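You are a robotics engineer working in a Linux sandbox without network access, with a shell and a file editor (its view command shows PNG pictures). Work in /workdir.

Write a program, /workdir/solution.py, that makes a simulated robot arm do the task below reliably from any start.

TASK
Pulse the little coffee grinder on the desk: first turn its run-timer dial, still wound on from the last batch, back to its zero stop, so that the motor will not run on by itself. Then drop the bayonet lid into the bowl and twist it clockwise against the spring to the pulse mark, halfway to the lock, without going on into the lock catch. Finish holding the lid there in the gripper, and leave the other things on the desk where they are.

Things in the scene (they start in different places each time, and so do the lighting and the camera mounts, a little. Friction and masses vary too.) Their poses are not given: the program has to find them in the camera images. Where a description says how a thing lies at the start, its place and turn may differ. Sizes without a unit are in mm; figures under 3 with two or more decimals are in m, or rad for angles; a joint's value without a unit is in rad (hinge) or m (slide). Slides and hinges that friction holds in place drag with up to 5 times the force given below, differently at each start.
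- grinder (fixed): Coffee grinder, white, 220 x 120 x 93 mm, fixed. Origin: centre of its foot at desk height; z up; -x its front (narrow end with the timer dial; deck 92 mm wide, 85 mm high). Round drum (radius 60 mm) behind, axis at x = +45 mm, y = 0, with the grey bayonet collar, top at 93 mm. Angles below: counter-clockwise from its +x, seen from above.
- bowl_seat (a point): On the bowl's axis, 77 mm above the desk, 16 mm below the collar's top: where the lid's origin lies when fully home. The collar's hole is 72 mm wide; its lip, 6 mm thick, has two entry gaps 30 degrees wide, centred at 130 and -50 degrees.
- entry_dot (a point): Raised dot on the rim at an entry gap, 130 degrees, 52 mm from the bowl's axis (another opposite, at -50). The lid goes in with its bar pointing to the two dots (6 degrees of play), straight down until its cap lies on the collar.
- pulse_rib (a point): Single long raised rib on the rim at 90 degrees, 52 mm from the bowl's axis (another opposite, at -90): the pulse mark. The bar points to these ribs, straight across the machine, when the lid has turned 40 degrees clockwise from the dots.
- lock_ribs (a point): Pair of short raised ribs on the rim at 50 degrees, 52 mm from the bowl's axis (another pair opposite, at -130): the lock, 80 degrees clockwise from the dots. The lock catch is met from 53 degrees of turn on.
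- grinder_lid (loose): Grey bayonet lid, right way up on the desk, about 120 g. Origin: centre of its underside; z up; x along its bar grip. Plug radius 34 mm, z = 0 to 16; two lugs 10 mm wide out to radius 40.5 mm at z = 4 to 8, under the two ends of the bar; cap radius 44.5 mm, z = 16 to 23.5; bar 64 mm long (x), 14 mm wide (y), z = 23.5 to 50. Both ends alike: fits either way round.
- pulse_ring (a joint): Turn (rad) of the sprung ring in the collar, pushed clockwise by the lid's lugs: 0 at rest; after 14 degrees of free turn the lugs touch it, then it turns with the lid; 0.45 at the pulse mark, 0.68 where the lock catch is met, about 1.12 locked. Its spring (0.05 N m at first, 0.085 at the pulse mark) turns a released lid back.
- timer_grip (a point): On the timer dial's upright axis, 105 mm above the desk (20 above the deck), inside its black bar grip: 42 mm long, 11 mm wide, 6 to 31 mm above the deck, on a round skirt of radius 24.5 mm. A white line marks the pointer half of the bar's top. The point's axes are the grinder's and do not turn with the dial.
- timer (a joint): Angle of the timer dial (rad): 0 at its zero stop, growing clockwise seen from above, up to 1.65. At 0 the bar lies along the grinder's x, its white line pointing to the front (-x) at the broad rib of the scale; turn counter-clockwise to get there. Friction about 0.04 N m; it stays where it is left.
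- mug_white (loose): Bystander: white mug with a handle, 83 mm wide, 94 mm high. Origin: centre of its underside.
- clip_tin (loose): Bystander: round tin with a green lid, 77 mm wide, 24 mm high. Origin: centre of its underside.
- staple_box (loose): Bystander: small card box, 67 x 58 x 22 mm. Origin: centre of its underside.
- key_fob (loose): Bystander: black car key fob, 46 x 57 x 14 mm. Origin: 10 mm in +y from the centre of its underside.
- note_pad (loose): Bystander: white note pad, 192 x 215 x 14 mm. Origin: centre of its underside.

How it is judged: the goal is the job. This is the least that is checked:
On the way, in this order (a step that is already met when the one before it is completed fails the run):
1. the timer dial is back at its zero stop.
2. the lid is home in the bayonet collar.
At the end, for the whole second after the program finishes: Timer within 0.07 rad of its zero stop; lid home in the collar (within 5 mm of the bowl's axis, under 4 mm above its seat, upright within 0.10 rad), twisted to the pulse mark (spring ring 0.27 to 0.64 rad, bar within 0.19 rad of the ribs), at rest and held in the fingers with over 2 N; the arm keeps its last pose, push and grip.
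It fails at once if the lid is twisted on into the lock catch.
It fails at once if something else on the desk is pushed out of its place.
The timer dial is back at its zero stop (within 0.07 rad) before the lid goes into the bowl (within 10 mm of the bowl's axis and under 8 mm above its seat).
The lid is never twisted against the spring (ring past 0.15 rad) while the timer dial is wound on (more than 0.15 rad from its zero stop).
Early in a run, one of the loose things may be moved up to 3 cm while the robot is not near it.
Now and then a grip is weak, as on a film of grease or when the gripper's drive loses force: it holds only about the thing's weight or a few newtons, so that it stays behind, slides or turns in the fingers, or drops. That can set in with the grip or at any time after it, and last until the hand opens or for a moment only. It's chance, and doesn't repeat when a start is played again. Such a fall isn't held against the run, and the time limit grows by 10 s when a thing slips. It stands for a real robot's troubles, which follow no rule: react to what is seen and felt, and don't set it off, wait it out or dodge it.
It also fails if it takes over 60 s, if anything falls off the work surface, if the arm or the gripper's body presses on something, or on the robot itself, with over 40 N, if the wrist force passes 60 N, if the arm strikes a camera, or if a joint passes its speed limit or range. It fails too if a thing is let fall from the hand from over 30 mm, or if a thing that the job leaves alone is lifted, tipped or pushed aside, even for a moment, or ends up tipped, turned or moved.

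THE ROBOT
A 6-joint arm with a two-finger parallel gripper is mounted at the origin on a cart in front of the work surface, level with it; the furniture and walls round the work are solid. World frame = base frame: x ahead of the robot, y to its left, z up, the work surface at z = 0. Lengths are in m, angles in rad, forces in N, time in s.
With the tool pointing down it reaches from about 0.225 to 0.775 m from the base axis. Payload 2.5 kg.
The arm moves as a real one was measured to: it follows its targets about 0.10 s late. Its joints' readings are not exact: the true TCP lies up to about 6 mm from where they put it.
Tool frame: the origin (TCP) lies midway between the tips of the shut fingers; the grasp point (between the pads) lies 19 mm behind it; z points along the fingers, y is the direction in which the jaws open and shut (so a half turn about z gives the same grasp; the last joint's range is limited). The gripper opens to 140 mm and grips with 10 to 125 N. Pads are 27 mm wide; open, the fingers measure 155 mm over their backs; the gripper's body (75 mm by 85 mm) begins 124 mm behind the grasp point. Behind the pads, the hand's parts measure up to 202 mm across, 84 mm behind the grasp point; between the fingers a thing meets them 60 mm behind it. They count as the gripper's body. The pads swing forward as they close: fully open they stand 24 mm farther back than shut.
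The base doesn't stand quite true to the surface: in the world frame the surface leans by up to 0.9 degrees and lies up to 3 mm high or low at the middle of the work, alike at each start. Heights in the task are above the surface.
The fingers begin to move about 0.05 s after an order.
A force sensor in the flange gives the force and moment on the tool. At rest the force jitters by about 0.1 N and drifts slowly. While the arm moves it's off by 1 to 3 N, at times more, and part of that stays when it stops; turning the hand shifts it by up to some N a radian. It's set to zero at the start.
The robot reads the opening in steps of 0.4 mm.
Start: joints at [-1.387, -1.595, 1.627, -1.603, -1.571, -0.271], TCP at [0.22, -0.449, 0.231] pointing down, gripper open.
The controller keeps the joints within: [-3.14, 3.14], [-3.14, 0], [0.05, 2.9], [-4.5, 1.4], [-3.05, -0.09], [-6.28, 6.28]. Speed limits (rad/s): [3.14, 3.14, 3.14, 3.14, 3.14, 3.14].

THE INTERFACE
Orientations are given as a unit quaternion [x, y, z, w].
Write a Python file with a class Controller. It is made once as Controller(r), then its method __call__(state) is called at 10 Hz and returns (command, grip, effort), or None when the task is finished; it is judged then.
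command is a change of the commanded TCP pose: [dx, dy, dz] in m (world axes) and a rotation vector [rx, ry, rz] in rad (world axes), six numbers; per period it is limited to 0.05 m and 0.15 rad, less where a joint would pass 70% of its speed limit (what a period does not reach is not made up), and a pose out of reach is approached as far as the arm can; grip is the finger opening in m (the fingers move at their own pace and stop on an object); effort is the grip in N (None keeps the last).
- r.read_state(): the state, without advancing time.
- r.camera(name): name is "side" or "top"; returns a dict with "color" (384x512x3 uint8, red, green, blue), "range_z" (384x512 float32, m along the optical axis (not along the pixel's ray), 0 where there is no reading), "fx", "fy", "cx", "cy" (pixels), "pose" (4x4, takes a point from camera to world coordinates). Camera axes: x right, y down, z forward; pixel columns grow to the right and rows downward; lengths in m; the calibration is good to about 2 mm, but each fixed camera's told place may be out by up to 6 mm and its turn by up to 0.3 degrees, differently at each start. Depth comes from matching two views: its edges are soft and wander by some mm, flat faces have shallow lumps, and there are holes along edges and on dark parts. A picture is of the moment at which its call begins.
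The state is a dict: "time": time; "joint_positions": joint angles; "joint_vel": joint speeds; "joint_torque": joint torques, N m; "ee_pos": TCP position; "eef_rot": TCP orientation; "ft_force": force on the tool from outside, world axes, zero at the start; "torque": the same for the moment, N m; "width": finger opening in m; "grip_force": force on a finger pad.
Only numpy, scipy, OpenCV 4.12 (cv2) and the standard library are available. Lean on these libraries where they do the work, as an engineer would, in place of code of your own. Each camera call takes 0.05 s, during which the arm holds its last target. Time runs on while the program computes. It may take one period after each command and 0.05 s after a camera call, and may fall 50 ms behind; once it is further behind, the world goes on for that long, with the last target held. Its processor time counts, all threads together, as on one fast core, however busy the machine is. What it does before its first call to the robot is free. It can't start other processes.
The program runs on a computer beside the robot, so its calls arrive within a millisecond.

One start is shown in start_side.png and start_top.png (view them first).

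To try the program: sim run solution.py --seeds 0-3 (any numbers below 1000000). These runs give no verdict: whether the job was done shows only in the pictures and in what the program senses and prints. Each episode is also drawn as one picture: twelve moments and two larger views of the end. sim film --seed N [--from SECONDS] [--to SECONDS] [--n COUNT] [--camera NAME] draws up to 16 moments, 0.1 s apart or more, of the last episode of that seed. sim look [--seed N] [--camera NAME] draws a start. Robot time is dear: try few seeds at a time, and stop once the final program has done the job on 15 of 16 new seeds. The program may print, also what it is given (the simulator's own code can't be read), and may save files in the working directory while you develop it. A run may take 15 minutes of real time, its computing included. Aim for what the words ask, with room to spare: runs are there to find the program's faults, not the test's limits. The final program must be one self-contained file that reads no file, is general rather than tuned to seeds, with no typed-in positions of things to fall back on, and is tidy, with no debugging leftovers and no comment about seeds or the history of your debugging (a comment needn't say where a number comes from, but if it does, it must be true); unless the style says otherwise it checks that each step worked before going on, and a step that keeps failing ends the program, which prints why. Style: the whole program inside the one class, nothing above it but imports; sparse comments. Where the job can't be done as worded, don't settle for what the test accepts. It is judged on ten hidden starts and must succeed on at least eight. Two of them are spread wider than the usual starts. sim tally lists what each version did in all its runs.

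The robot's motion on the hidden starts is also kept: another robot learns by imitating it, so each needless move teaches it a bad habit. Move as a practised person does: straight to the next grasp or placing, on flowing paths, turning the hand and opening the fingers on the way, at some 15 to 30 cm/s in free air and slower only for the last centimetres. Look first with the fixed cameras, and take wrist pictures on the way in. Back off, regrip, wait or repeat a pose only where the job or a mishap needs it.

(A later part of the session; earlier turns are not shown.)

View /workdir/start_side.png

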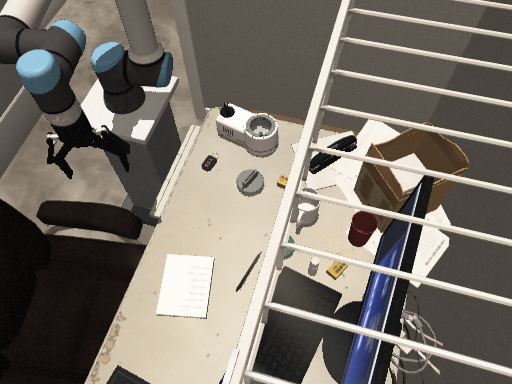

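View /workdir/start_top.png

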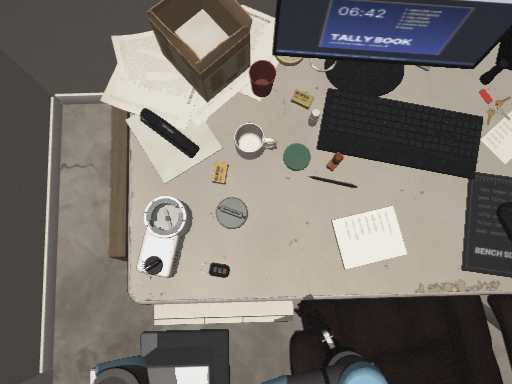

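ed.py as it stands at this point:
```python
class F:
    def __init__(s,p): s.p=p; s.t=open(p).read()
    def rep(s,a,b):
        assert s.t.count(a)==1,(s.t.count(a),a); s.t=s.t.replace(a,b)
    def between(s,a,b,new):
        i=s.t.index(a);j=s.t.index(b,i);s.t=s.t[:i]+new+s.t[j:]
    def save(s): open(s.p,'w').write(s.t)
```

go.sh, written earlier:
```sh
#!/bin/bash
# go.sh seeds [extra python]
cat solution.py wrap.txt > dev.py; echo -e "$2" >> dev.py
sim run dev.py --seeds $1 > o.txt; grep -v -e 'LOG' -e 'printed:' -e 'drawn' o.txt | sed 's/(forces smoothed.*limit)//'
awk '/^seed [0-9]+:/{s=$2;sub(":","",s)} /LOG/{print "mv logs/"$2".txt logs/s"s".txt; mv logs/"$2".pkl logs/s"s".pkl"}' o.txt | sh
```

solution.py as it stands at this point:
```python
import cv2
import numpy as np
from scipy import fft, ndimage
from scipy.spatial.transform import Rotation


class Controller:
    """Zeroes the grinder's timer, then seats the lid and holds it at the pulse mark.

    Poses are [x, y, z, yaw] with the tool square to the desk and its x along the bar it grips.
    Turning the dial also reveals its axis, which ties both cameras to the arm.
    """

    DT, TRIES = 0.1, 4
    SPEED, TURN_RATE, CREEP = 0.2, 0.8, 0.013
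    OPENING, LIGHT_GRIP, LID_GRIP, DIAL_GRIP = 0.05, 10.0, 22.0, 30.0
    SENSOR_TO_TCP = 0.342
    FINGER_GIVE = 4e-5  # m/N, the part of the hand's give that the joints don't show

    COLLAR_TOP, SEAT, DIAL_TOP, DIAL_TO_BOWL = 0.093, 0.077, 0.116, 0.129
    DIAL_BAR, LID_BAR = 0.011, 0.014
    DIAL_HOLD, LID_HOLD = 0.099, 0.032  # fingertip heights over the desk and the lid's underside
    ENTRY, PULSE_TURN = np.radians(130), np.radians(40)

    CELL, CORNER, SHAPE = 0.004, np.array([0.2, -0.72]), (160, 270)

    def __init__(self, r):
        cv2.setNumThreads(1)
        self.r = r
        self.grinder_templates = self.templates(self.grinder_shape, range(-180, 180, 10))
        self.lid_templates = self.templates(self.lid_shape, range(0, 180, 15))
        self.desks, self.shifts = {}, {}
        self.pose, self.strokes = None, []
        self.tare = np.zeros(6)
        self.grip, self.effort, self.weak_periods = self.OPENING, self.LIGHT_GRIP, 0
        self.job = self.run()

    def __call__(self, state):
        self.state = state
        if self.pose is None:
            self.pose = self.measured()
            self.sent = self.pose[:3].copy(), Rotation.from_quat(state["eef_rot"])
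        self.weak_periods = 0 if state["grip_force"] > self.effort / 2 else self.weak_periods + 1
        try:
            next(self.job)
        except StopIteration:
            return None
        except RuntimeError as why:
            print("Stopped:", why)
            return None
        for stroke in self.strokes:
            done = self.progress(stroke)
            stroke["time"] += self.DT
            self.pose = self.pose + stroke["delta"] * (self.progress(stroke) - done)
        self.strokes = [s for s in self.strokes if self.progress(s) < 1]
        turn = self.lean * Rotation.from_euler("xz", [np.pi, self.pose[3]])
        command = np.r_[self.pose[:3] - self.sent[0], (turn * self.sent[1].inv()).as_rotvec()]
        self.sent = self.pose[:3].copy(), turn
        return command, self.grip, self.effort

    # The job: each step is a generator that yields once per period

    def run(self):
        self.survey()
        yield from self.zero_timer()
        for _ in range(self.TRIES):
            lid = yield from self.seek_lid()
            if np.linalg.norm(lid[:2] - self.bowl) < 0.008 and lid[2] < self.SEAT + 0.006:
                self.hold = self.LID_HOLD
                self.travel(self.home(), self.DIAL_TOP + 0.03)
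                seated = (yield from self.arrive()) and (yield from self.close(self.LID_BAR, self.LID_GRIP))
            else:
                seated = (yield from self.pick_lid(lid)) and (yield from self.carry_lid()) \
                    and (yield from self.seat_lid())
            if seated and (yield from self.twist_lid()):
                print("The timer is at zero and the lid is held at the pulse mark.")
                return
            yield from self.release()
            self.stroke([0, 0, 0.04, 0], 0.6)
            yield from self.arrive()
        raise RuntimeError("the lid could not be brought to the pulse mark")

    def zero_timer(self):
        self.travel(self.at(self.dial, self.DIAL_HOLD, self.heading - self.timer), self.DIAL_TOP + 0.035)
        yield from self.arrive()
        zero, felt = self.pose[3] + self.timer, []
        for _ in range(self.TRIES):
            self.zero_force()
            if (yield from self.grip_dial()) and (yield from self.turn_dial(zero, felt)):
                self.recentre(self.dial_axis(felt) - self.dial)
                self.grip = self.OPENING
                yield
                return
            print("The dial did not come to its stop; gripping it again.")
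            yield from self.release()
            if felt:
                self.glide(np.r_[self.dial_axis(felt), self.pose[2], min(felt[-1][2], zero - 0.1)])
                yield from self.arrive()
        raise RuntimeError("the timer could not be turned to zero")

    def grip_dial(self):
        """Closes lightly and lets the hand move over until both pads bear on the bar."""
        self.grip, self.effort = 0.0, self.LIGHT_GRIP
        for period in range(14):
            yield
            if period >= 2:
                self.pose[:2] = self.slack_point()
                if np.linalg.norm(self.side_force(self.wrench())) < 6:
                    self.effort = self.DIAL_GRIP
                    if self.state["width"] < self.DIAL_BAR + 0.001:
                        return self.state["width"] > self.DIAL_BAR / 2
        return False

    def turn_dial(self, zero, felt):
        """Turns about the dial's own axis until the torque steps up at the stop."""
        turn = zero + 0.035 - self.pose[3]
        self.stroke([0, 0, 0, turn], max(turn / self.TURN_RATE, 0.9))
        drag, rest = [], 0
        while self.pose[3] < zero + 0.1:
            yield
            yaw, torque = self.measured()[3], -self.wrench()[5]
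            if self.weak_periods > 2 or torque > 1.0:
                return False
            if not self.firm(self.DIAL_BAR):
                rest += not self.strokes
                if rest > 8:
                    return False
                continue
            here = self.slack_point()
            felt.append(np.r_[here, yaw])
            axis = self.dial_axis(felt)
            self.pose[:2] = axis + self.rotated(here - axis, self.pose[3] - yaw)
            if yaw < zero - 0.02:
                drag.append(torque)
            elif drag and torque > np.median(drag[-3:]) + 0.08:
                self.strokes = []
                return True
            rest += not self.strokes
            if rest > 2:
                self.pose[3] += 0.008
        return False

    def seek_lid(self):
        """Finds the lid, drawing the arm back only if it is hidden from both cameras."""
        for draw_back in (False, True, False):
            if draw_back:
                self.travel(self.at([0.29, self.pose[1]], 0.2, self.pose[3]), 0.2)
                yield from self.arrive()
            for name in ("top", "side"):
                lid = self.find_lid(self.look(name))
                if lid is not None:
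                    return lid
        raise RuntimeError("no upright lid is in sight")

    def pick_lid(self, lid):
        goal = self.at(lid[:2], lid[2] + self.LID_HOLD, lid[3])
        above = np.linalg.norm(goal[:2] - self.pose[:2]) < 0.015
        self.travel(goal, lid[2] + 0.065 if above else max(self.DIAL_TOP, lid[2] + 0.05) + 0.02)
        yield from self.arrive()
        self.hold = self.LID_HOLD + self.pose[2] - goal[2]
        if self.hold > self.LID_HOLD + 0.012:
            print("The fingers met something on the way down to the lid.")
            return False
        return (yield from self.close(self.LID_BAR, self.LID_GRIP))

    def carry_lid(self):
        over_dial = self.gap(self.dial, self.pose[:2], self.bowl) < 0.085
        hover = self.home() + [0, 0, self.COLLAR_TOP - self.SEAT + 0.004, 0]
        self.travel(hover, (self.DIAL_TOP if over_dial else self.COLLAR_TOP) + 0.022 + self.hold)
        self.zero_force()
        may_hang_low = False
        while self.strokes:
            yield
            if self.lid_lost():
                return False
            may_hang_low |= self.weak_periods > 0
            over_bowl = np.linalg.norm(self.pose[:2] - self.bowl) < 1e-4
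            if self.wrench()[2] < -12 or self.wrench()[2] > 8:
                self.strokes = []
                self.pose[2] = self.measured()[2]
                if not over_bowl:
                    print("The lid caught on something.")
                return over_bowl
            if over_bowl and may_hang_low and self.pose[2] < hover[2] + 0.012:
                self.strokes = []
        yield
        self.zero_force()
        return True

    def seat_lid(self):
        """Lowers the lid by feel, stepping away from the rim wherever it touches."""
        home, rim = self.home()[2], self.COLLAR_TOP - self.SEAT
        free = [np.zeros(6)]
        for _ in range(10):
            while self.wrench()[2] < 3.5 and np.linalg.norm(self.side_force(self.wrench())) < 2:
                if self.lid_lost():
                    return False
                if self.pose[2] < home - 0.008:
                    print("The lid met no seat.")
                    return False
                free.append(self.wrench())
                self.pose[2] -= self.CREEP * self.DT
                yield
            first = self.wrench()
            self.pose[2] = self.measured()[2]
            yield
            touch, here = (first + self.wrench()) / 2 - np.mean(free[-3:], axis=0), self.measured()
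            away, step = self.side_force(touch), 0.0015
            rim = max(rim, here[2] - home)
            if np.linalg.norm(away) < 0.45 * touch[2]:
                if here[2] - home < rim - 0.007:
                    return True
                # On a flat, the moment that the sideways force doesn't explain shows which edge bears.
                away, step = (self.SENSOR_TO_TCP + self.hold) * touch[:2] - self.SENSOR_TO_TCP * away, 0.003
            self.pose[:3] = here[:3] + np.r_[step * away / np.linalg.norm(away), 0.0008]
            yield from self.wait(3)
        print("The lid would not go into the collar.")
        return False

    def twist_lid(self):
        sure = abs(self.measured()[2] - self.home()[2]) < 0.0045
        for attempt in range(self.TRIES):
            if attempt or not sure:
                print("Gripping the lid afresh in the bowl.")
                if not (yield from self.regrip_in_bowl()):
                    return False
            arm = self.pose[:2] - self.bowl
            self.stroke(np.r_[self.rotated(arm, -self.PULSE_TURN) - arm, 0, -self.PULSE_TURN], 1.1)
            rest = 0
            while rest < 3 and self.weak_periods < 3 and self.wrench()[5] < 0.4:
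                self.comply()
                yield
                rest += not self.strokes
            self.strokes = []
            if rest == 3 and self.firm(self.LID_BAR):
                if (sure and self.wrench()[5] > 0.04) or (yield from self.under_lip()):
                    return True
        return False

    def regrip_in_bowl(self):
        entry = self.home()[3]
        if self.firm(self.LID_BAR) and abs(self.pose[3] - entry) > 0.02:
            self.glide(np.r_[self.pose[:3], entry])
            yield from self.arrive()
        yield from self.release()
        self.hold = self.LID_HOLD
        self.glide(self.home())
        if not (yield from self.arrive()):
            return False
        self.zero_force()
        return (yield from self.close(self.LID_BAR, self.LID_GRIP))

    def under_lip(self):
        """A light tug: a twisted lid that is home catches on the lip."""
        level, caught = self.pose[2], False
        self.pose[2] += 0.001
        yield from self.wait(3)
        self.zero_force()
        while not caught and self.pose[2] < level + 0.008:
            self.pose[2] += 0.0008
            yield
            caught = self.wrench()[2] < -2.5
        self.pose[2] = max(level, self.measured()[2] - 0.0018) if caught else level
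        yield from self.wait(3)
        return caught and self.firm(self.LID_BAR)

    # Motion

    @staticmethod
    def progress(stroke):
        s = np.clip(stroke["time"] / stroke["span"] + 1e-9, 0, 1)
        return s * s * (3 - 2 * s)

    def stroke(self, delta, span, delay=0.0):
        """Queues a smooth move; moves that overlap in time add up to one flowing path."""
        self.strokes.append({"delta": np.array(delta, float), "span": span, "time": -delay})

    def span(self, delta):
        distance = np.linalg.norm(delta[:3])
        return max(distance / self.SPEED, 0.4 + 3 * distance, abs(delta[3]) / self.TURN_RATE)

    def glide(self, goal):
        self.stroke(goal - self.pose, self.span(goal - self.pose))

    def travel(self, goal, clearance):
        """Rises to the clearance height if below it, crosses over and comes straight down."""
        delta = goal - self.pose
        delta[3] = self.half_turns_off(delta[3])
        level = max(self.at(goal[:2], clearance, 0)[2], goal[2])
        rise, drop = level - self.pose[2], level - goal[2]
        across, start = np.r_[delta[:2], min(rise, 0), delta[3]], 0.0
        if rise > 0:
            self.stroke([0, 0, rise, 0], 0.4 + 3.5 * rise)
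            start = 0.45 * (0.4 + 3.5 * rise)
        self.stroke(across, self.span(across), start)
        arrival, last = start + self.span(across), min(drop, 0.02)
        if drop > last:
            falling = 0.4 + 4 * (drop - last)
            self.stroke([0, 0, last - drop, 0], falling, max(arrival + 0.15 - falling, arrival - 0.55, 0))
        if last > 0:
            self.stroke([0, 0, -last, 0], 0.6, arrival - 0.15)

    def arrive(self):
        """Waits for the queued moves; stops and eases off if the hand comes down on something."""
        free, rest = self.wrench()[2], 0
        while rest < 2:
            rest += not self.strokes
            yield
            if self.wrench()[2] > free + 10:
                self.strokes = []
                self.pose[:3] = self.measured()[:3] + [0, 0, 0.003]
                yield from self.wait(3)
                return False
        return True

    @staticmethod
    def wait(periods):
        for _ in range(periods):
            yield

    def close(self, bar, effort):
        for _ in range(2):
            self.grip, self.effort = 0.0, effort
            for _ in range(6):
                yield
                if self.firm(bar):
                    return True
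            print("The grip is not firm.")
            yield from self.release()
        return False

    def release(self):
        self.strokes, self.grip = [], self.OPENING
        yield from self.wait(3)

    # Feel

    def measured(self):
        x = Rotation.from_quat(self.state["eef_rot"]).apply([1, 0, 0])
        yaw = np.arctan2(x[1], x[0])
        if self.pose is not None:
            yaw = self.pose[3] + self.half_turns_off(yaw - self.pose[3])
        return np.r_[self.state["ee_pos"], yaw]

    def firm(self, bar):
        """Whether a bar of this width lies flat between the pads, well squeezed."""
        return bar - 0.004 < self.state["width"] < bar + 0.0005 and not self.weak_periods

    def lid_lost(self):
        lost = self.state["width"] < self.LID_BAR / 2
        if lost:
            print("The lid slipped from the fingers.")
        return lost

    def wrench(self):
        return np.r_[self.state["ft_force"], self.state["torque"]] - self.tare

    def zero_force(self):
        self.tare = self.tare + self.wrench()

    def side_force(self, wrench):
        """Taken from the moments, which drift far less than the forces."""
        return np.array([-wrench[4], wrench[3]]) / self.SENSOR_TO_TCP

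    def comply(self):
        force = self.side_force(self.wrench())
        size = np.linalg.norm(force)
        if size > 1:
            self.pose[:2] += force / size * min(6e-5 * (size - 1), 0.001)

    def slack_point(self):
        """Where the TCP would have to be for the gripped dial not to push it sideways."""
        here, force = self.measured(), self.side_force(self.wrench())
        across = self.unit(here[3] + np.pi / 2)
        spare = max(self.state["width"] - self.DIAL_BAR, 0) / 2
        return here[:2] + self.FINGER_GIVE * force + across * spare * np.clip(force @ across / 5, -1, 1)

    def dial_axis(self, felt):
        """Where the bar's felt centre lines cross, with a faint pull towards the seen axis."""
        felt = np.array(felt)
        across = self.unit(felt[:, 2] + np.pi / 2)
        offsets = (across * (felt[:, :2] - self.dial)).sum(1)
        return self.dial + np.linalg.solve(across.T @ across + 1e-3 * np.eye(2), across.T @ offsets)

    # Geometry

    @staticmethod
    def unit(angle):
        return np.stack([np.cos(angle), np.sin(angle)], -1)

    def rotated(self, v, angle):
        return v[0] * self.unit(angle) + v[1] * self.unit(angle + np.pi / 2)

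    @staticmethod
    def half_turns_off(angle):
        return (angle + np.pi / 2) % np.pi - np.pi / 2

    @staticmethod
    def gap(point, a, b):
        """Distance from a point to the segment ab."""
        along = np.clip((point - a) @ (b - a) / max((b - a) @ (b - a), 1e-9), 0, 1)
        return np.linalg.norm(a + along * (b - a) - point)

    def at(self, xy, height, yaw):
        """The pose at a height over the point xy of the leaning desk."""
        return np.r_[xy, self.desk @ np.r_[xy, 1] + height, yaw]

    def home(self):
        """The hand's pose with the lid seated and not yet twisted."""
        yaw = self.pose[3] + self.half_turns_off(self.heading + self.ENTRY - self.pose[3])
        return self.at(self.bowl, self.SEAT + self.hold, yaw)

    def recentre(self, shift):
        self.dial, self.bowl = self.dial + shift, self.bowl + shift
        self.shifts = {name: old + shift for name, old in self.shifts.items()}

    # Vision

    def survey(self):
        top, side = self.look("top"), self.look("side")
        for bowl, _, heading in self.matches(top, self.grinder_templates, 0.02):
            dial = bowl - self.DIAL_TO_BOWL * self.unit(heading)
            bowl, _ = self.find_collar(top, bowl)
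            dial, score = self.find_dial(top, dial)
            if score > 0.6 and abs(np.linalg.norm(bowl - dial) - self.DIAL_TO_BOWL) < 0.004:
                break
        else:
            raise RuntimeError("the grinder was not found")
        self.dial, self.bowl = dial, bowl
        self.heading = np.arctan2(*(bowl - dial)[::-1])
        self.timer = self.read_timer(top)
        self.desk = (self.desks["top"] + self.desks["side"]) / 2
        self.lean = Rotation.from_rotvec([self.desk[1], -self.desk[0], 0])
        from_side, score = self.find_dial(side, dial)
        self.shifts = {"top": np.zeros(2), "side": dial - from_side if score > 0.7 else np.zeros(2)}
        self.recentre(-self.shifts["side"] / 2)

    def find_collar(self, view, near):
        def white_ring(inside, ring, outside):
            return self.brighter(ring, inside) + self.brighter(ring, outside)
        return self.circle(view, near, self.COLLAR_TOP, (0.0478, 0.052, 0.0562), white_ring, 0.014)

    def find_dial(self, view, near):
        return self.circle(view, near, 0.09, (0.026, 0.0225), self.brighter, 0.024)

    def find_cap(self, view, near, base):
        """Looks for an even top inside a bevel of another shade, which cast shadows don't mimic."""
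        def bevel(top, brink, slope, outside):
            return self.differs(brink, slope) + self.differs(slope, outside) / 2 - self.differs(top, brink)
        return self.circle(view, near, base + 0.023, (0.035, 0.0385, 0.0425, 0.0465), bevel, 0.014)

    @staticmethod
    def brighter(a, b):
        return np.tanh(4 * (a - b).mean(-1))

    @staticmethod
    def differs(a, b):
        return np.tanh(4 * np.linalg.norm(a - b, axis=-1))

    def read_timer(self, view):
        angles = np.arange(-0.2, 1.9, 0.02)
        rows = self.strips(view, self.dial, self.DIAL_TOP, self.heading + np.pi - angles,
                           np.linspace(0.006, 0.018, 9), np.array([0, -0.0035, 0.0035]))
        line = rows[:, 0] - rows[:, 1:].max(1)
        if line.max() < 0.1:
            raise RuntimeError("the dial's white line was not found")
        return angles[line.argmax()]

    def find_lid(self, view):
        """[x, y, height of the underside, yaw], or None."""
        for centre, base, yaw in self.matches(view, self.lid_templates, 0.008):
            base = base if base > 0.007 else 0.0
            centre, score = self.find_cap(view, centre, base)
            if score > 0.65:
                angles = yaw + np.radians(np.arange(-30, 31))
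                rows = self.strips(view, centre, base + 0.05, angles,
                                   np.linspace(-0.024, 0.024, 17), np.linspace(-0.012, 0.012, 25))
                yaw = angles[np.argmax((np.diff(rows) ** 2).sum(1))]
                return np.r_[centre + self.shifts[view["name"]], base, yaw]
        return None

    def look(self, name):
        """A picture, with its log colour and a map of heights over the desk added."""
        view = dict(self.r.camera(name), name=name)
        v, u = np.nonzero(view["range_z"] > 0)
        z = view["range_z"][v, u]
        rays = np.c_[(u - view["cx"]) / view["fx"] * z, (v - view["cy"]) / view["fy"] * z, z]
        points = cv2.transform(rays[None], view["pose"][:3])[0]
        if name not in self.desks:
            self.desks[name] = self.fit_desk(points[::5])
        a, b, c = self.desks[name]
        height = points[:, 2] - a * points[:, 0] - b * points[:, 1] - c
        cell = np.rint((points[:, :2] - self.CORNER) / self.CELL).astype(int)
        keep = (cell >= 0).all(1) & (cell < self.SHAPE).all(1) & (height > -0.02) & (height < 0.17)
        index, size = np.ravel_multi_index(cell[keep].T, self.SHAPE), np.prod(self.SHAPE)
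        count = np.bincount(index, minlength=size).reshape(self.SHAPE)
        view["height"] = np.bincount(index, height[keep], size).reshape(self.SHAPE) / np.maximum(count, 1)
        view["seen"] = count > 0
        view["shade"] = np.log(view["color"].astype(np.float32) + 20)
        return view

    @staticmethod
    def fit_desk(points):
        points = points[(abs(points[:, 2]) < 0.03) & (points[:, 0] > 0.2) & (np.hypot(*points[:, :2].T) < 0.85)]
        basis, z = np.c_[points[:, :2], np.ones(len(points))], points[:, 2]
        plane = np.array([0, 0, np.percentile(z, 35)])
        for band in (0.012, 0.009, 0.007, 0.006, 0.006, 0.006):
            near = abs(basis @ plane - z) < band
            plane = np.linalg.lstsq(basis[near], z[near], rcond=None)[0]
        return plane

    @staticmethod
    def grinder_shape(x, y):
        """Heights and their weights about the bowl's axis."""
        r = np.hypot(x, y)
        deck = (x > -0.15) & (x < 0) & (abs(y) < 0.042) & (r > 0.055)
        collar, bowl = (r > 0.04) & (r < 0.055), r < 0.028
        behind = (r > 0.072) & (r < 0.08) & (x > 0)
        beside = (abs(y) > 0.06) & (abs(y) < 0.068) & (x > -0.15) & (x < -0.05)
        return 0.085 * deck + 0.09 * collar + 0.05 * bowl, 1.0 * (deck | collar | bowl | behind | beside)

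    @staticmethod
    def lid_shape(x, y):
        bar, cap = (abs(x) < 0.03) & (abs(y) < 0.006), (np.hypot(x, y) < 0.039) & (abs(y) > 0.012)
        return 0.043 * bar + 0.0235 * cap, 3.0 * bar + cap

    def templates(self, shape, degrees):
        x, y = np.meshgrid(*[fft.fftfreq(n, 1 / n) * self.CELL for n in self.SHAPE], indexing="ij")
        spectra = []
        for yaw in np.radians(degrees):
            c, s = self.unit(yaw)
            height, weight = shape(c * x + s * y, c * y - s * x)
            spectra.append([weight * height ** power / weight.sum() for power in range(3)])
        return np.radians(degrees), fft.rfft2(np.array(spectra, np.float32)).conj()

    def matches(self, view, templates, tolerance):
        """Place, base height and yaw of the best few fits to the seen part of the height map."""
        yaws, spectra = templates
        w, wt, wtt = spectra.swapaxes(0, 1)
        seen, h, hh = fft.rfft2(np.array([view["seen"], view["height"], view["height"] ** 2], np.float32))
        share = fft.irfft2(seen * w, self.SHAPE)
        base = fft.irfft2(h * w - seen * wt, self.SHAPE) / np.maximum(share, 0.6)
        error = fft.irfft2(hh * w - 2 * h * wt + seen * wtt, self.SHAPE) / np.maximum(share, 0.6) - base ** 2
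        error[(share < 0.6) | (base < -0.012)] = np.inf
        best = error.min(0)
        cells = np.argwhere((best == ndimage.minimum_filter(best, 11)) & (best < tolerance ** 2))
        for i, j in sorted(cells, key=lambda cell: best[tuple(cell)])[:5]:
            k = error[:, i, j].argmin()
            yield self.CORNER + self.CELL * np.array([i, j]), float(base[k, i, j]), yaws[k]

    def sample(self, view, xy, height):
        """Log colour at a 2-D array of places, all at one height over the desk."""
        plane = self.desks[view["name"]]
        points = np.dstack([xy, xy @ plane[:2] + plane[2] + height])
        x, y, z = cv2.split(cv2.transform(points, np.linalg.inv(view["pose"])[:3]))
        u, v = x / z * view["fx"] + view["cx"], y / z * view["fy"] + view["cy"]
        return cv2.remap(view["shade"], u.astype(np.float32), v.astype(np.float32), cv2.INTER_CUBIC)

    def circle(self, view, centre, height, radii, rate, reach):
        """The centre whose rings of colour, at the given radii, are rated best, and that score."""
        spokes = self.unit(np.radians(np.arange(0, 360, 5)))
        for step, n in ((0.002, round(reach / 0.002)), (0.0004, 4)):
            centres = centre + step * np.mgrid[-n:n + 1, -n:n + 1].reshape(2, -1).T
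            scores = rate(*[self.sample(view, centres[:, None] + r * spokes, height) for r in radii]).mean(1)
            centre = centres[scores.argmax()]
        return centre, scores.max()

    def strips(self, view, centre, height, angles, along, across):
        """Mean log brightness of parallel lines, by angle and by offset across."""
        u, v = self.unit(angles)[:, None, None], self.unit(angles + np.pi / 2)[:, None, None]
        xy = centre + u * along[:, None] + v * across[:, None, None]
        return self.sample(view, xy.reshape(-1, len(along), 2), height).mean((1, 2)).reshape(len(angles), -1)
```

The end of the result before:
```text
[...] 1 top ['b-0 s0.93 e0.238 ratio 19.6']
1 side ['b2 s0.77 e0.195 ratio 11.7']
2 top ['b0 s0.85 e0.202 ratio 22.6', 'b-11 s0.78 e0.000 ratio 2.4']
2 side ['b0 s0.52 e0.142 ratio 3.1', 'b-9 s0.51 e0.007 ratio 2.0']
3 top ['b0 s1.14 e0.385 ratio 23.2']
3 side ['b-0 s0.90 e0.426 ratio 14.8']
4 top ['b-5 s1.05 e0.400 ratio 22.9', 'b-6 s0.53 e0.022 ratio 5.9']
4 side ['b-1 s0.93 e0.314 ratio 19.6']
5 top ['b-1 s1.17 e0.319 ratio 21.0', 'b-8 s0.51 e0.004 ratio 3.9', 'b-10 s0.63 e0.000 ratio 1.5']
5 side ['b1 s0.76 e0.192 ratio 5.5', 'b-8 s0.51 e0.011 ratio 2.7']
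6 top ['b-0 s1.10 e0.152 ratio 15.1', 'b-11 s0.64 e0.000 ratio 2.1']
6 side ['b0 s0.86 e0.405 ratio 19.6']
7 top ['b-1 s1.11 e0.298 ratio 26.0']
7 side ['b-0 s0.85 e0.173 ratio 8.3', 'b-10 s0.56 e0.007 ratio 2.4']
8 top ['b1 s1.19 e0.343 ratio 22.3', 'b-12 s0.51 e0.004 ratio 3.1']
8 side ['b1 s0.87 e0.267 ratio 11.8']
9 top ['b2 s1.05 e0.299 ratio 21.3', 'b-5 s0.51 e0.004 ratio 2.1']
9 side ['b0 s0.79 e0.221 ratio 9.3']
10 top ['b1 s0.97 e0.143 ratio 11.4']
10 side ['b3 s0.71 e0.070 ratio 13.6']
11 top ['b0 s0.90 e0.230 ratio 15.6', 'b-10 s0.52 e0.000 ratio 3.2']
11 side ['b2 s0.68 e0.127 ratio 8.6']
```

```bash
cd /workdir; python3 - <<'E'
from ed import F
f=F('solution.py')
f.rep("0.099, 0.032","0.097, 0.029")
f.rep('''> self.effort / 2 else''','''> 0.8 * self.effort else''')
f.rep("(height < 0.17)","(height < 0.155)")
f.rep('''            self.stroke([0, 0, 0.04, 0], 0.6)
''','''            self.glide(self.at(self.pose[:2], 0.18, self.pose[3]))
''')
f.rep('''self.at([0.29, self.pose[1]], 0.2, self.pose[3]), 0.2)''','''self.at([0.29, self.pose[1]], 0.18, self.pose[3]), 0.18)''')
f.rep('''self.strokes, self.grip = [], self.OPENING
        yield from self.wait(3)''','''self.strokes, self.grip = [], self.OPENING
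        yield from self.wait(2)''')
f.between("            if score > 0.65:","        return None\n\n    def look",'''            angles = yaw + np.radians(np.arange(-30, 31))
            rows = self.strips(view, centre, base + 0.05, angles,
                               np.linspace(-0.024, 0.024, 17), np.linspace(-0.012, 0.012, 25))
            bar = (np.diff(rows) ** 2).sum(1)
            if score > 0.6 and bar.max() > 0.04:
                return np.r_[centre + self.shifts[view["name"]], base, angles[bar.argmax()]]
''')
f.save()
f=F('wrap.txt')
f.rep("        m=s.measured(); w=s.wrench()\n","""        m=s.measured(); w=s.wrench()
        if s.FAULT and out is not None:
            name,n,width=s.FAULT
            if name in s.where(): s.count+=1
            if s.count>=n:
                if out[1]>0: s.FAULT=None; print('t %.1f fault over'%st['time'])
                else: out=(out[0],width,out[2])
""")
f.rep("    PROBE = False\n","    FAULT=None; count=0; OFF=None\n")
f.rep("l=Base.find_lid(s, v, *a, **k);","l=Base.find_lid(s, v, *a, **k)\n        if s.OFF and l is not None: l[:2]+=s.OFF*s.unit(l[3]); s.OFF=None\n       ")
f.save()
E
./go.sh 20 "Controller.FAULT=('turn_dial',4,.025)"; ./go.sh 21 "Controller.FAULT=('twist_lid',7,.022)"; ./go.sh 22 "Controller.FAULT=('seat_lid',2,.02)"; ./go.sh 23 "Controller.OFF=.009"
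```

```text
seed 20: ran (15.46 s, 0.11 s of it while the program computed)
  peaks : {'wrist_N': 19.05, 'joint_speed': 0.54}
    shift [ 3.4 -0. ] dial [ 366.  -299.6] bowl [ 495.8 -297.6] heading 0.015 timer 1.00
    The dial did not come to its stop; gripping it again.
    t 3.1 fault over
    shift [-2.1 10. ] dial [ 363.9 -289.6] bowl [ 493.7 -287.6] heading 0.015 timer 1.00
    t 5.7 lid top [562.9 -27.2   0.   66. ]
    t 12.9 seated at [ 0.2 -0.4 -0.6]
    t 14.2 end Tz 0.126 w 12.5 g 23.8 dz -0.3 bar 0.001
    The timer is at zero and the lid is held at the pulse mark.
1 run
seed 21: ran (17.92 s, 0.07 s of it while the program computed)
  peaks : {'wrist_N': 10.95, 'joint_speed': 0.5}
    shift [-5.4 -1.8] dial [418.4 -30.6] bowl [548.2 -41. ] heading -0.080 timer 0.98
    shift [-0.9 -0.5] dial [417.5 -31.1] bowl [547.3 -41.5] heading -0.080 timer 0.98
    t 5.1 lid top [ 421.7 -399.5    0.    22. ]
    t 12.9 seated at [ 0.2  0.  -1.1]
    Gripping the lid afresh in the bowl.
    t 13.8 fault over
    t 16.6 end Tz 0.094 w 12.5 g 24.1 dz 0.2 bar 0.001
    The timer is at zero and the lid is held at the pulse mark.
1 run
seed 22: ran (15.85 s, 0.1 s of it while the program computed)
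  peaks : {'wrist_N': 19.15, 'joint_speed': 0.37}
    shift [-0.  -0.6] dial [ 424.6 -389. ] bowl [ 554. -377.] heading 0.092 timer 1.06
    shift [1.4 5.8] dial [ 425.9 -383.2] bowl [ 555.4 -371.2] heading 0.092 timer 1.06
    t 4.1 lid top [ 503.8 -184.     0.    -3. ]
    The lid met no seat.
    t 10.6 fault over
    t 11.7 lid top None
    t 11.7 lid side [ 556.2 -372.4   78.6  133. ]
    t 13.2 seated at [ 0.1 -0.   0.2]
    t 14.6 end Tz 0.162 w 12.5 g 23.9 dz 0.2 bar 0.001
    The timer is at zero and the lid is held at the pulse mark.
1 run
seed 23: ran (16.17 s, 0.12 s of it while the program computed)
  peaks : {'wrist_N': 18.55, 'joint_speed': 0.47}
    shift [-4.2 -0.2] dial [457.6 -45.8] bowl [583.8 -76.2] heading -0.236 timer 1.00
    shift [-1.   5.3] dial [456.6 -40.5] bowl [582.8 -70.9] heading -0.236 timer 1.00
    t 5.1 lid top [ 534.7 -330.5    0.    78. ]
    t 13.6 seated at [-0.9  4.4 -0.6]
    t 14.9 end Tz 0.313 w 12.9 g 22.8 dz -0.5 bar 0.001
    The timer is at zero and the lid is held at the pulse mark.
1 run
```

```bash
cd /workdir; grep -E 'seat_lid|twist' logs/s23.txt | sed 's/twist_lid.twist_lid//;s/  */ /g'; grep -E 'dial|zero' logs/s20.txt | sed -n '18,60p' | sed 's/  */ /g';  ./go.sh 24-25 "Controller.FAULT=('carry_lid',13,.02)"
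```

```text
10.68 seat_lid cmd [582.8 -70.9 126.4] 2.033 p [582.7 -70.9 127.6] 2.033 F [0. 0. 0.] T [ 0. -0. -0.] w 12.9 g 22.0
10.78 seat_lid cmd [582.8 -70.9 125.1] 2.033 p [582.7 -70.9 127.2] 2.033 F [ 0. 0.1 -0. ] T [ 0.005 -0.002 -0.01 ] w 12.9 g 22.0
10.88 seat_lid cmd [582.8 -70.9 123.8] 2.033 p [582.7 -70.9 126.1] 2.033 F [ 0.5 -0.4 -0.2] T [0.007 0.013 0.003] w 12.9 g 22.0
10.97 seat_lid cmd [582.8 -70.9 122.5] 2.033 p [582.7 -70.9 124.8] 2.033 F [ 0.5 -0.1 -0.5] T [ 0.009 -0.009 -0.007] w 12.9 g 22.0
11.07 seat_lid cmd [582.8 -70.9 121.2] 2.033 p [582.7 -70.9 123.5] 2.033 F [ 0.2 0.1 -0.1] T [0.011 0.007 0.004] w 12.9 g 22.0
11.18 seat_lid cmd [582.8 -70.9 122.5] 2.033 p [582.9 -70.9 122.5] 2.033 F [-1.8 1.7 9.8] T [ 0.307 0.661 -0.04 ] w 12.9 g 22.9
11.28 seat_lid/wait cmd [582. -68.2 123.3] 2.033 p [583.1 -71. 122.5] 2.033 F [-1.5 0.8 9.4] T [ 0.062 0.574 -0.06 ] w 12.9 g 22.9
11.38 seat_lid/wait cmd [582. -68.2 123.3] 2.033 p [582.7 -70.4 122.9] 2.033 F [ 0.2 -0.3 0.9] T [-0.195 -0.049 -0.005] w 12.9 g 22.1
11.47 seat_lid/wait cmd [582. -68.2 123.3] 2.033 p [582.1 -68.5 123.1] 2.033 F [ 0.6 -0. -0.8] T [0.056 0.008 0.002] w 12.9 g 22.0
11.57 seat_lid cmd [582. -68.2 122. ] 2.033 p [581.9 -68.2 123.1] 2.033 F [ 0.4 -0.4 -0.2] T [ 0.026 -0.006 0.001] w 12.9 g 22.0
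11.68 seat_lid cmd [582. -68.2 120.7] 2.033 p [581.9 -68.2 122.8] 2.033 F [ 0.7 -0.4 -0.1] T [ 0.016 -0.004 0.006] w 12.9 g 22.0
11.78 seat_lid cmd [582. -68.2 119.4] 2.033 p [581.9 -68.1 121.7] 2.033 F [ 0.3 -0.3 0. ] T [-0.001 -0.008 0.002] w 12.9 g 22.0
11.88 seat_lid cmd [582. -68.2 120.5] 2.033 p [582. -68. 120.5] 2.033 F [-0.4 2. 3.5] T [0.746 0.246 0.003] w 12.9 g 22.3
11.97 seat_lid/wait cmd [581.5 -66.4 120.8] 2.033 p [582. -67.8 120. ] 2.033 F [-1. 2.7 4. ] T [0.948 0.322 0.002] w 12.9 g 22.4
12.07 seat_lid/wait cmd [581.5 -66.4 120.8] 2.033 p [581.8 -67.5 120.4] 2.033 F [ 0.5 -0.4 -0.2] T [-0.037 0.008 0.003] w 12.9 g 22.0
12.18 seat_lid/wait cmd [581.5 -66.4 120.8] 2.033 p [581.5 -66.5 120.7] 2.033 F [-0.1 0.1 -0.7] T [ 0.034 -0.01 -0. ] w 12.9 g 22.0
12.28 seat_lid cmd [581.5 -66.4 119.5] 2.033 p [581.4 -66.3 120.7] 2.033 F [ 0.1 -0.3 -0.5] T [ 0.022 -0.007 -0.008] w 12.9 g 22.0
12.38 seat_lid cmd [581.5 -66.4 118.2] 2.033 p [581.5 -66.3 120.4] 2.033 F [-0.1 -0.1 -0.3] T [ 0.013 -0.009 -0.015] w 12.9 g 22.0
12.47 seat_lid cmd [581.5 -66.4 116.9] 2.033 p [581.4 -66.3 119.2] 2.033 F [ 0.4 -0.1 0. ] T [ 0.01 -0.003 0.01 ] w 12.9 g 22.0
12.57 seat_lid cmd [581.5 -66.4 115.6] 2.033 p [581.4 -66.3 117.9] 2.033 F [ 0.6 0.1 -0.5] T [ 0.01 -0.008 0.003] w 12.9 g 22.0
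12.68 seat_lid cmd [581.5 -66.4 114.3] 2.033 p [581.4 -66.3 116.6] 2.033 F [ 0.3 -0.3 -0.3] T [ 0.001 -0.002 -0.011] w 12.9 g 22.0
12.78 seat_lid cmd [581.5 -66.4 113. ] 2.033 p [581.4 -66.3 115.3] 2.033 F [ 0.1 -0.2 -0.1] T [ 0.011 -0.001 -0.017] w 12.9 g 22.0
12.88 seat_lid cmd [581.5 -66.4 111.7] 2.033 p [581.4 -66.3 114. ] 2.033 F [ 0.4 -0.2 -0.3] T [ 0.003 0.004 -0.01 ] w 12.9 g 22.0
12.97 seat_lid cmd [581.5 -66.4 110.4] 2.033 p [581.4 -66.3 112.7] 2.033 F [ 0.3 -0.1 -0.6] T [-0.002 0.001 -0.009] w 12.9 g 22.0
13.07 seat_lid cmd [581.5 -66.4 109.1] 2.033 p [581.4 -66.3 111.4] 2.033 F [ 0.2 0.1 -0.5] T [ 0.008 -0.008 -0.019] w 12.9 g 22.0
13.18 seat_lid cmd [581.5 -66.4 107.8] 2.033 p [581.4 -66.3 110.1] 2.033 F [ 0. 0.1 -0.1] T [-0.003 0.003 -0.029] w 12.9 g 22.0
13.28 seat_lid cmd [581.5 -66.4 106.5] 2.033 p [581.4 -66.3 108.8] 2.033 F [ 0.2 -0.1 -0.1] T [-0.006 -0.004 -0.007] w 12.9 g 22.0
13.38 seat_lid cmd [581.5 -66.4 105.2] 2.033 p [581.4 -66.3 107.5] 2.033 F [-0.1 -0.1 -0.1] T [ 0.008 0.017 -0.005] w 12.9 g 22.0
13.47 seat_lid cmd [581.5 -66.4 107. ] 2.033 p [581.7 -66.4 107. ] 2.033 F [-4.7 0.3 17.6] T [0.523 1.823 0.017] w 12.9 g 23.7
13.57 cmd [581.5 -66.3 107. ] 2.016 p [581.9 -66.5 107.1] 2.033 F [-2.3 -0.2 12.3] T [0.255 1.068 0.027] w 12.9 g 23.3
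13.68 cmd [581.7 -66.3 107. ] 1.972 p [581.7 -66.5 107.3] 2.028 F [ 0. -1.2 4. ] T [-0.234 0.176 0.045] w 12.9 g 22.4
13.78 cmd [582. -66.4 107. ] 1.905 p [581.7 -66.6 107.3] 2.006 F [-0.4 -1.2 4.5] T [-0.321 0.322 0.064] w 12.9 g 22.5
13.88 cmd [582.3 -66.4 107. ] 1.823 p [581.8 -66.6 107.3] 1.960 F [-0.4 -1.6 5. ] T [-0.297 0.396 0.087] w 12.9 g 22.5
13.97 cmd [582.7 -66.5 107. ] 1.731 p [582.1 -66.6 107.3] 1.893 F [-0.7 -0.5 4.9] T [-0.313 0.384 0.101] w 12.9 g 22.5
14.07 cmd [583.2 -66.5 107. ] 1.636 p [582.5 -66.6 107.3] 1.811 F [0. 1.8 4. ] T [-0.065 0.166 0.162] w 12.9 g 22.5
14.18 cmd [583.6 -66.5 107. ] 1.544 p [582.9 -66.5 107.2] 1.720 F [-0.5 3.3 4.5] T [0.224 0.25 0.223] w 12.9 g 22.6
14.28 cmd [584. -66.6 107. ] 1.462 p [583.3 -66.4 107.2] 1.627 F [-0.3 3.1 4.2] T [0.256 0.349 0.246] w 12.9 g 22.7
14.38 cmd [584.3 -66.6 107. ] 1.395 p [583.7 -66.5 107.2] 1.537 F [-0.8 2.6 4. ] T [0.064 0.414 0.256] w 12.9 g 22.7
14.47 cmd [584.5 -66.6 107. ] 1.351 p [584.1 -66.5 107.2] 1.458 F [0. 4.6 4. ] T [0.184 0.415 0.293] w 12.9 g 22.8
14.57 cmd [584.5 -66.6 107. ] 1.334 p [584.3 -66.5 107.2] 1.395 F [-0.9 4.9 4.7] T [0.175 0.481 0.3 ] w 12.9 g 22.8
14.68 cmd [584.5 -66.6 107. ] 1.334 p [584.5 -66.6 107.2] 1.355 F [-0.7 4.6 4.9] T [0.098 0.485 0.293] w 12.9 g 22.8
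14.78 cmd [584.5 -66.6 107. ] 1.334 p [584.5 -66.6 107.2] 1.338 F [-0.7 4.7 4.5] T [0.051 0.477 0.321] w 12.9 g 22.8
 1.91 zero_timer/arrive cmd [ 366. -299.6 100. ] -0.985 p [ 366. -299.6 100.1] -0.985 F [-1.1 -0. 0.3] T [-0.019 0.063 -0.006] w 49.9 g 0.0
 2.01 zero_timer/grip_dial cmd [ 366. -299.6 100. ] -0.985 p [ 366. -299.6 100. ] -0.985 F [0. 0. 0.] T [0. 0. 0.] w 49.9 g 0.0
 2.11 zero_timer/grip_dial cmd [ 366. -299.6 100. ] -0.985 p [ 366. -299.6 100. ] -0.985 F [ 0.1 -0.1 -0.3] T [ 0.016 -0.012 0.022] w 40.1 g 0.0
 2.21 zero_timer/grip_dial cmd [ 366. -299.6 100. ] -0.985 p [ 366.2 -299.5 100.1] -0.985 F [14.2 8.4 8.2] T [ 3.483 -4.946 -0.01 ] w 15.5 g 9.2
 2.31 zero_timer/grip_dial cmd [ 368.7 -297.9 100. ] -0.985 p [ 368. -298.3 100.2] -0.983 F [17.3 9.1 0.4] T [ 3.257 -5.688 -0.061] w 11.0 g 9.7
 2.41 zero_timer/grip_dial cmd [ 369. -297.8 100. ] -0.985 p [ 368.5 -298. 100.2] -0.984 F [11.2 6.4 0.9] T [ 2.204 -3.791 -0.084] w 10.6 g 10.0
 2.51 zero_timer/turn_dial cmd [ 369.1 -297.7 100. ] -0.967 p [ 369. -297.8 100.2] -0.984 F [2. 2. 2.3] T [ 0.748 -0.636 -0.086] w 10.6 g 10.1
 2.61 zero_timer/turn_dial cmd [ 369.1 -297.6 100. ] -0.918 p [ 369.1 -297.7 100.3] -0.979 F [-0.6 1.9 4.9] T [ 0.822 0.165 -0.11 ] w 8.7 g 36.2
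 2.71 zero_timer/turn_dial cmd [ 369.3 -297.5 100. ] -0.843 p [ 369.3 -297.6 100.3] -0.956 F [0.7 2.6 4.8] T [ 0.927 -0.144 -0.112] w 8.7 g 36.2
 2.81 zero_timer/turn_dial cmd [ 370. -297. 100.] -0.749 p [ 369.6 -297.4 100.3] -0.905 F [2. 3.6 4.9] T [ 1.303 -0.807 -0.14 ] w 8.7 g 36.2
 2.91 zero_timer/turn_dial cmd [ 370. -297. 100.] -0.640 p [ 369.7 -297.2 100.1] -0.829 F [-0.8 -0.6 0. ] T [0.005 0.044 0.013] w 18.9 g 0.0
 3.01 zero_timer/turn_dial cmd [ 370. -297. 100.] -0.523 p [ 369.9 -297. 100.1] -0.734 F [-1.5 -1.4 -0.5] T [ 0.015 -0.016 -0.001] w 24.9 g 0.0
 3.11 zero_timer/release/wait cmd [ 370. -297. 100.] -0.523 p [ 370. -297. 100.] -0.626 F [-1.1 -1.5 -0.3] T [ 0.017 0.008 -0.003] w 24.9 g 0.0
 3.21 zero_timer/release/wait cmd [ 370. -297. 100.] -0.523 p [ 370. -297. 100.] -0.543 F [-2.4 -2. -0.4] T [0.003 0.011 0. ] w 34.8 g 0.0
 3.31 zero_timer/arrive cmd [ 369.5 -296.4 100. ] -0.567 p [ 370. -297. 100.] -0.526 F [-2. -2.3 -0.3] T [-0.01 0.008 0.009] w 49.9 g 0.0
 3.41 zero_timer/arrive cmd [ 368.2 -295.1 100. ] -0.668 p [ 369.8 -296.9 100. ] -0.536 F [-1.9 -2.3 -0. ] T [-0.027 -0.003 -0.001] w 49.9 g 0.0
 3.51 zero_timer/arrive cmd [ 366.8 -293.5 100. ] -0.786 p [ 369.2 -296.2 100. ] -0.589 F [-2.1 -1.9 -0.9] T [-0.01 -0.013 0.007] w 49.9 g 0.0
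 3.61 zero_timer/arrive cmd [ 365.7 -292.4 100. ] -0.878 p [ 368. -294.9 100. ] -0.686 F [-0.9 -2.1 -0.6] T [ 0.008 -0.013 0.026] w 49.9 g 0.0
 3.71 zero_timer/arrive cmd [ 365.4 -292. 100. ] -0.905 p [ 366.8 -293.4 100. ] -0.793 F [-0.3 -1.2 -0.6] T [ 0.013 -0.01 0.035] w 49.9 g 0.0
 3.81 zero_timer/arrive cmd [ 365.4 -292. 100. ] -0.905 p [ 365.8 -292.4 100. ] -0.869 F [-0.4 -1.1 -0.4] T [0.025 0.006 0.002] w 49.9 g 0.0
 3.91 zero_timer/arrive cmd [ 365.4 -292. 100. ] -0.905 p [ 365.5 -292.1 100.1] -0.898 F [-0.2 -1. -0.4] T [ 0.04 -0.005 0.015] w 49.9 g 0.0
 4.01 zero_timer/grip_dial cmd [ 365.4 -292. 100. ] -0.905 p [ 365.4 -292. 100. ] -0.904 F [0. 0. 0.] T [0. 0. 0.] w 49.9 g 0.0
 4.11 zero_timer/grip_dial cmd [ 365.4 -292. 100. ] -0.905 p [ 365.4 -292. 100. ] -0.904 F [ 0.2 -0.1 -0.2] T [-0.013 -0.025 0.009] w 40.1 g 0.0
 4.21 zero_timer/grip_dial cmd [ 365.4 -292. 100. ] -0.905 p [ 365.4 -292. 100.1] -0.905 F [ 0.1 -0.2 -0.2] T [-0.011 -0.023 -0.004] w 15.1 g 0.0
 4.31 zero_timer/turn_dial cmd [ 365.7 -291.9 100. ] -0.886 p [ 365.6 -291.9 100.1] -0.904 F [1.6 1.1 0.7] T [ 0.333 -0.498 0.081] w 10.2 g 13.3
 4.41 zero_timer/turn_dial cmd [ 365.7 -291.8 100. ] -0.833 p [ 365.7 -291.9 100.2] -0.899 F [0.5 2. 3.6] T [ 0.608 -0.117 -0.111] w 8.7 g 36.2
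 4.51 zero_timer/turn_dial cmd [ 365.9 -291.7 100. ] -0.754 p [ 365.8 -291.8 100.2] -0.874 F [0.1 1.7 3.8] T [ 0.578 0.029 -0.11 ] w 8.7 g 36.2
 4.61 zero_timer/turn_dial cmd [ 366.1 -291.5 100. ] -0.655 p [ 365.9 -291.7 100.2] -0.819 F [0.6 1.4 3. ] T [ 0.569 -0.056 -0.1 ] w 8.7 g 36.2
 4.71 zero_timer/turn_dial cmd [ 366.3 -291.3 100. ] -0.542 p [ 366. -291.6 100.2] -0.739 F [-0.2 1. 3.7] T [ 0.602 -0.069 -0.119] w 8.7 g 36.2
 4.81 zero_timer/turn_dial cmd [ 366.4 -291. 100. ] -0.423 p [ 366.2 -291.4 100.2] -0.640 F [-1.1 1. 3.7] T [ 0.686 -0.047 -0.12 ] w 8.7 g 36.2
 4.91 zero_timer/turn_dial cmd [ 366.6 -290.7 100. ] -0.304 p [ 366.4 -291.1 100.2] -0.528 F [-2.3 0.9 3.8] T [ 0.828 -0.007 -0.123] w 8.7 g 36.3
 5.01 zero_timer/turn_dial cmd [ 366.7 -290.4 100. ] -0.193 p [ 366.6 -290.8 100.2] -0.410 F [-2.8 0.8 4.3] T [ 0.917 0.078 -0.135] w 8.7 g 36.3
 5.11 zero_timer/turn_dial cmd [ 366.8 -290.1 100. ] -0.095 p [ 366.7 -290.5 100.2] -0.293 F [-3.1 0.3 3.9] T [ 0.961 0.144 -0.145] w 8.7 g 36.3
 5.21 zero_timer/turn_dial cmd [ 366.8 -289.9 100. ] -0.017 p [ 366.8 -290.3 100.2] -0.184 F [-4.4 -1. 5.1] T [ 0.944 0.195 -0.166] w 8.7 g 36.4
 5.31 zero_timer/turn_dial cmd [ 366.8 -289.7 100. ] 0.034 p [ 366.8 -290. 100.2] -0.090 F [-4.2 -2.1 5.3] T [ 0.91 0.263 -0.163] w 8.7 g 36.4
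 5.41 zero_timer/turn_dial cmd [ 366.8 -289.5 100. ] 0.050 p [ 366.8 -289.8 100.2] -0.017 F [-4.9 -2.9 4.4] T [ 0.806 0.315 -0.169] w 8.7 g 36.4
 5.51 zero_timer/turn_dial cmd [ 366.8 -289.5 100. ] 0.050 p [ 366.9 -289.6 100.2] 0.029 F [-4.8 -3.6 4. ] T [ 0.624 0.285 -0.171] w 8.7 g 36.3
 5.61 zero_timer cmd [ 366.8 -289.5 100. ] 0.050 p [ 366.9 -289.6 100.2] 0.046 F [-4.7 -3.8 3.8] T [ 0.424 0.235 -0.548] w 8.7 g 36.4
seed 24: ran (15.19 s, 0.14 s of it while the program computed)
  peaks : {'wrist_N': 20.69, 'joint_speed': 0.49}
    shift [ 2.6 -6.2] dial [ 349.6 -258.6] bowl [ 480.2 -257.4] heading 0.009 timer 1.30
    shift [2.4 1.9] dial [ 352.  -256.7] bowl [ 482.6 -255.5] heading 0.009 timer 1.30
    t 4.4 lid top [ 564.6 -174.7    0.   102. ]
    t 11.4 seated at [ 0.4 -0.3 -2.6]
    Gripping the lid afresh in the bowl.
    t 11.4 fault over
    t 13.9 end Tz 0.113 w 12.9 g 23.0 dz 0.3 bar 0.001
    The timer is at zero and the lid is held at the pulse mark.
seed 25: ran (21.52 s, 0.07 s of it while the program computed)
  peaks : {'wrist_N': 20.98, 'joint_speed': 0.43}
    shift [2.8 3.4] dial [ 433.  -194.2] bowl [ 562.  -203.8] heading -0.074 timer 0.84
    shift [0.5 1.5] dial [ 433.5 -192.7] bowl [ 562.5 -202.3] heading -0.074 timer 0.84
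    t 4.3 lid top [ 398.1 -464.3    0.    -3. ]
    The lid met no seat.
    t 12.1 fault over
    t 13.2 lid top None
    t 13.2 lid side [ 502.9 -292.7    0.   124. ]
    t 18.9 seated at [1.6 1.2 2.1]
    t 20.2 end Tz 0.097 w 12.9 g 22.2 dz 2.2 bar 0.001
    The timer is at zero and the lid is held at the pulse mark.
2 run
```

```bash
cd /workdir; python3 - <<'E'
from ed import F
f=F('solution.py')
f.between("            if self.wrench()[2] < -12","        yield\n        self.zero_force()",'''            if self.wrench()[2] < -15:
                print("The lid caught on something.")
                self.pose[2] = self.measured()[2]
                return False
            if over_bowl and self.wrench()[2] > 8:
                yield from self.ease_off()
            elif over_bowl and may_hang_low and self.pose[2] < hover[2] + 0.012:
                self.strokes = []
''')
f.between("                self.strokes = []\n                self.pose[:3] = self.measured()[:3] + [0, 0, 0.003]","    @staticmethod\n    def wait",'''                yield from self.ease_off()
                return False
        return True

    def ease_off(self):
        self.strokes = []
        self.pose[:3] = self.measured()[:3] + [0, 0, 0.003]
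        yield from self.wait(3)

''')
f.rep('''< rim - 0.007:
                    return True''','''< rim - 0.007:
                    self.pose[2] += 0.0003
                    return True''')
f.rep('''            self.pose[:3] = here[:3] + np.r_[step''','''            if np.linalg.norm(here[:2] - self.bowl) > 0.012:
                break
            self.pose[:3] = here[:3] + np.r_[step''')
f.rep("self.wrench()[5] < 0.4:","self.wrench()[5] < 0.55:")
f.save()
f=F('wrap.txt')
f.rep("if out[1]>0: s.FAULT=None","if out[1]>0 or s.count>=n+s.LAST: s.FAULT=None")
f.rep("FAULT=None; count=0;","FAULT=None; LAST=999; count=0;")
f.save()
E
./go.sh 26-27 "Controller.FAULT=('seat_lid',1,.03);Controller.LAST=2;Controller.OFF=.012"; ./go.sh 28-29 "Controller.FAULT=('carry_lid',15,.03);Controller.LAST=3"
```

```text
seed 26: ran (46.37 s, 0.12 s of it while the program computed)
  peaks : {'wrist_N': 17.75, 'joint_speed': 0.49}
    shift [ 2.4 -2.4] dial [ 440.6 -297.6] bowl [ 566.8 -268. ] heading 0.230 timer 0.90
    shift [3.  1.8] dial [ 443.5 -295.8] bowl [ 569.8 -266.2] heading 0.230 timer 0.90
    t 4.2 lid top [494.1  18.5   0.   67. ]
    t 9.9 fault over
    The lid would not go into the collar.
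    t 16.3 lid top None
    t 16.3 lid side [ 569.8 -267.8   88.8  150. ]
    The lid would not go into the collar.
    t 25.8 lid top None
    t 25.8 lid side [ 569.8 -267.4   88.3  146. ]
    The lid would not go into the collar.
    t 35.6 lid top None
    t 35.6 lid side [ 569.8 -267.4   87.9  150. ]
    The lid would not go into the collar.
    Stopped: the lid could not be brought to the pulse mark
seed 27: ran (40.45 s, 0.1 s of it while the program computed)
  peaks : {'wrist_N': 20.14, 'joint_speed': 0.41}
    shift [-1.   0.2] dial [ 406.4 -301.4] bowl [ 535.4 -315.4] heading -0.108 timer 1.28
    shift [-3.6  4.5] dial [ 402.7 -296.9] bowl [ 531.8 -310.9] heading -0.108 timer 1.28
    t 4.5 lid top [ 494.3 -193.     0.    47. ]
    t 9.8 fault over
    The lid would not go into the collar.
    t 16.1 lid top None
    t 16.1 lid side None
    t 17.8 lid top [ 536.2 -318.5   87.9  125. ]
    The lid would not go into the collar.
    t 28.4 lid top None
    t 28.4 lid side None
    t 30.0 lid top [ 537.8 -318.9   86.3  125. ]
    t 35.8 seated at [ 4.1 -6.   8.5]
    Gripping the lid afresh in the bowl.
    t 39.1 end Tz 0.004 w 12.9 g 23.2 dz 0.5 bar 0.000
    The timer is at zero and the lid is held at the pulse mark.
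2 run
seed 28: ran (26.28 s, 0.08 s of it while the program computed)
  peaks : {'wrist_N': 14.39, 'joint_speed': 0.37}
    shift [-0.4 -1.8] dial [ 422.2 -167.8] bowl [ 551.6 -169. ] heading -0.009 timer 0.78
    shift [ 0.3 -1.3] dial [ 422.5 -169.1] bowl [ 551.9 -170.3] heading -0.009 timer 0.78
    t 4.2 lid top [ 446.3 -403.9    0.   148. ]
    t 8.3 fault over
    The lid slipped from the fingers.
    t 9.5 lid top None
    t 9.5 lid side None
    t 11.2 lid top [ 548.7 -175.5   89.7  132. ]
    The grip is not firm.
    The lid would not go into the collar.
    t 22.1 lid top None
    t 22.1 lid side [ 556.7 -173.1   78.7  128. ]
    t 23.7 seated at [ 0.1 -0.1  0.1]
    t 25.0 end Tz 0.120 w 12.9 g 23.1 dz 0.3 bar 0.001
    The timer is at zero and the lid is held at the pulse mark.
seed 29: ran (20.37 s, 0.07 s of it while the program computed)
  peaks : {'wrist_N': 11.03, 'joint_speed': 0.51}
    shift [0.4 2.4] dial [ 454.2 -118.4] bowl [ 583.2 -135.6] heading -0.133 timer 0.86
    shift [ 1.  -0.6] dial [ 455.1 -119. ] bowl [ 584.2 -136.2] heading -0.133 timer 0.86
    t 4.6 lid top [ 385.4 -267.4    0.    14. ]
    t 8.4 fault over
    The lid slipped from the fingers.
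    t 9.6 lid top None
    t 9.6 lid side None
    t 11.4 lid top [ 527.4 -166.6   86.1    6. ]
    t 17.8 seated at [ 0.3 -0.5  1.9]
    t 19.1 end Tz 0.165 w 12.9 g 21.8 dz 2.4 bar 0.001
    The timer is at zero and the lid is held at the pulse mark.
2 run
```

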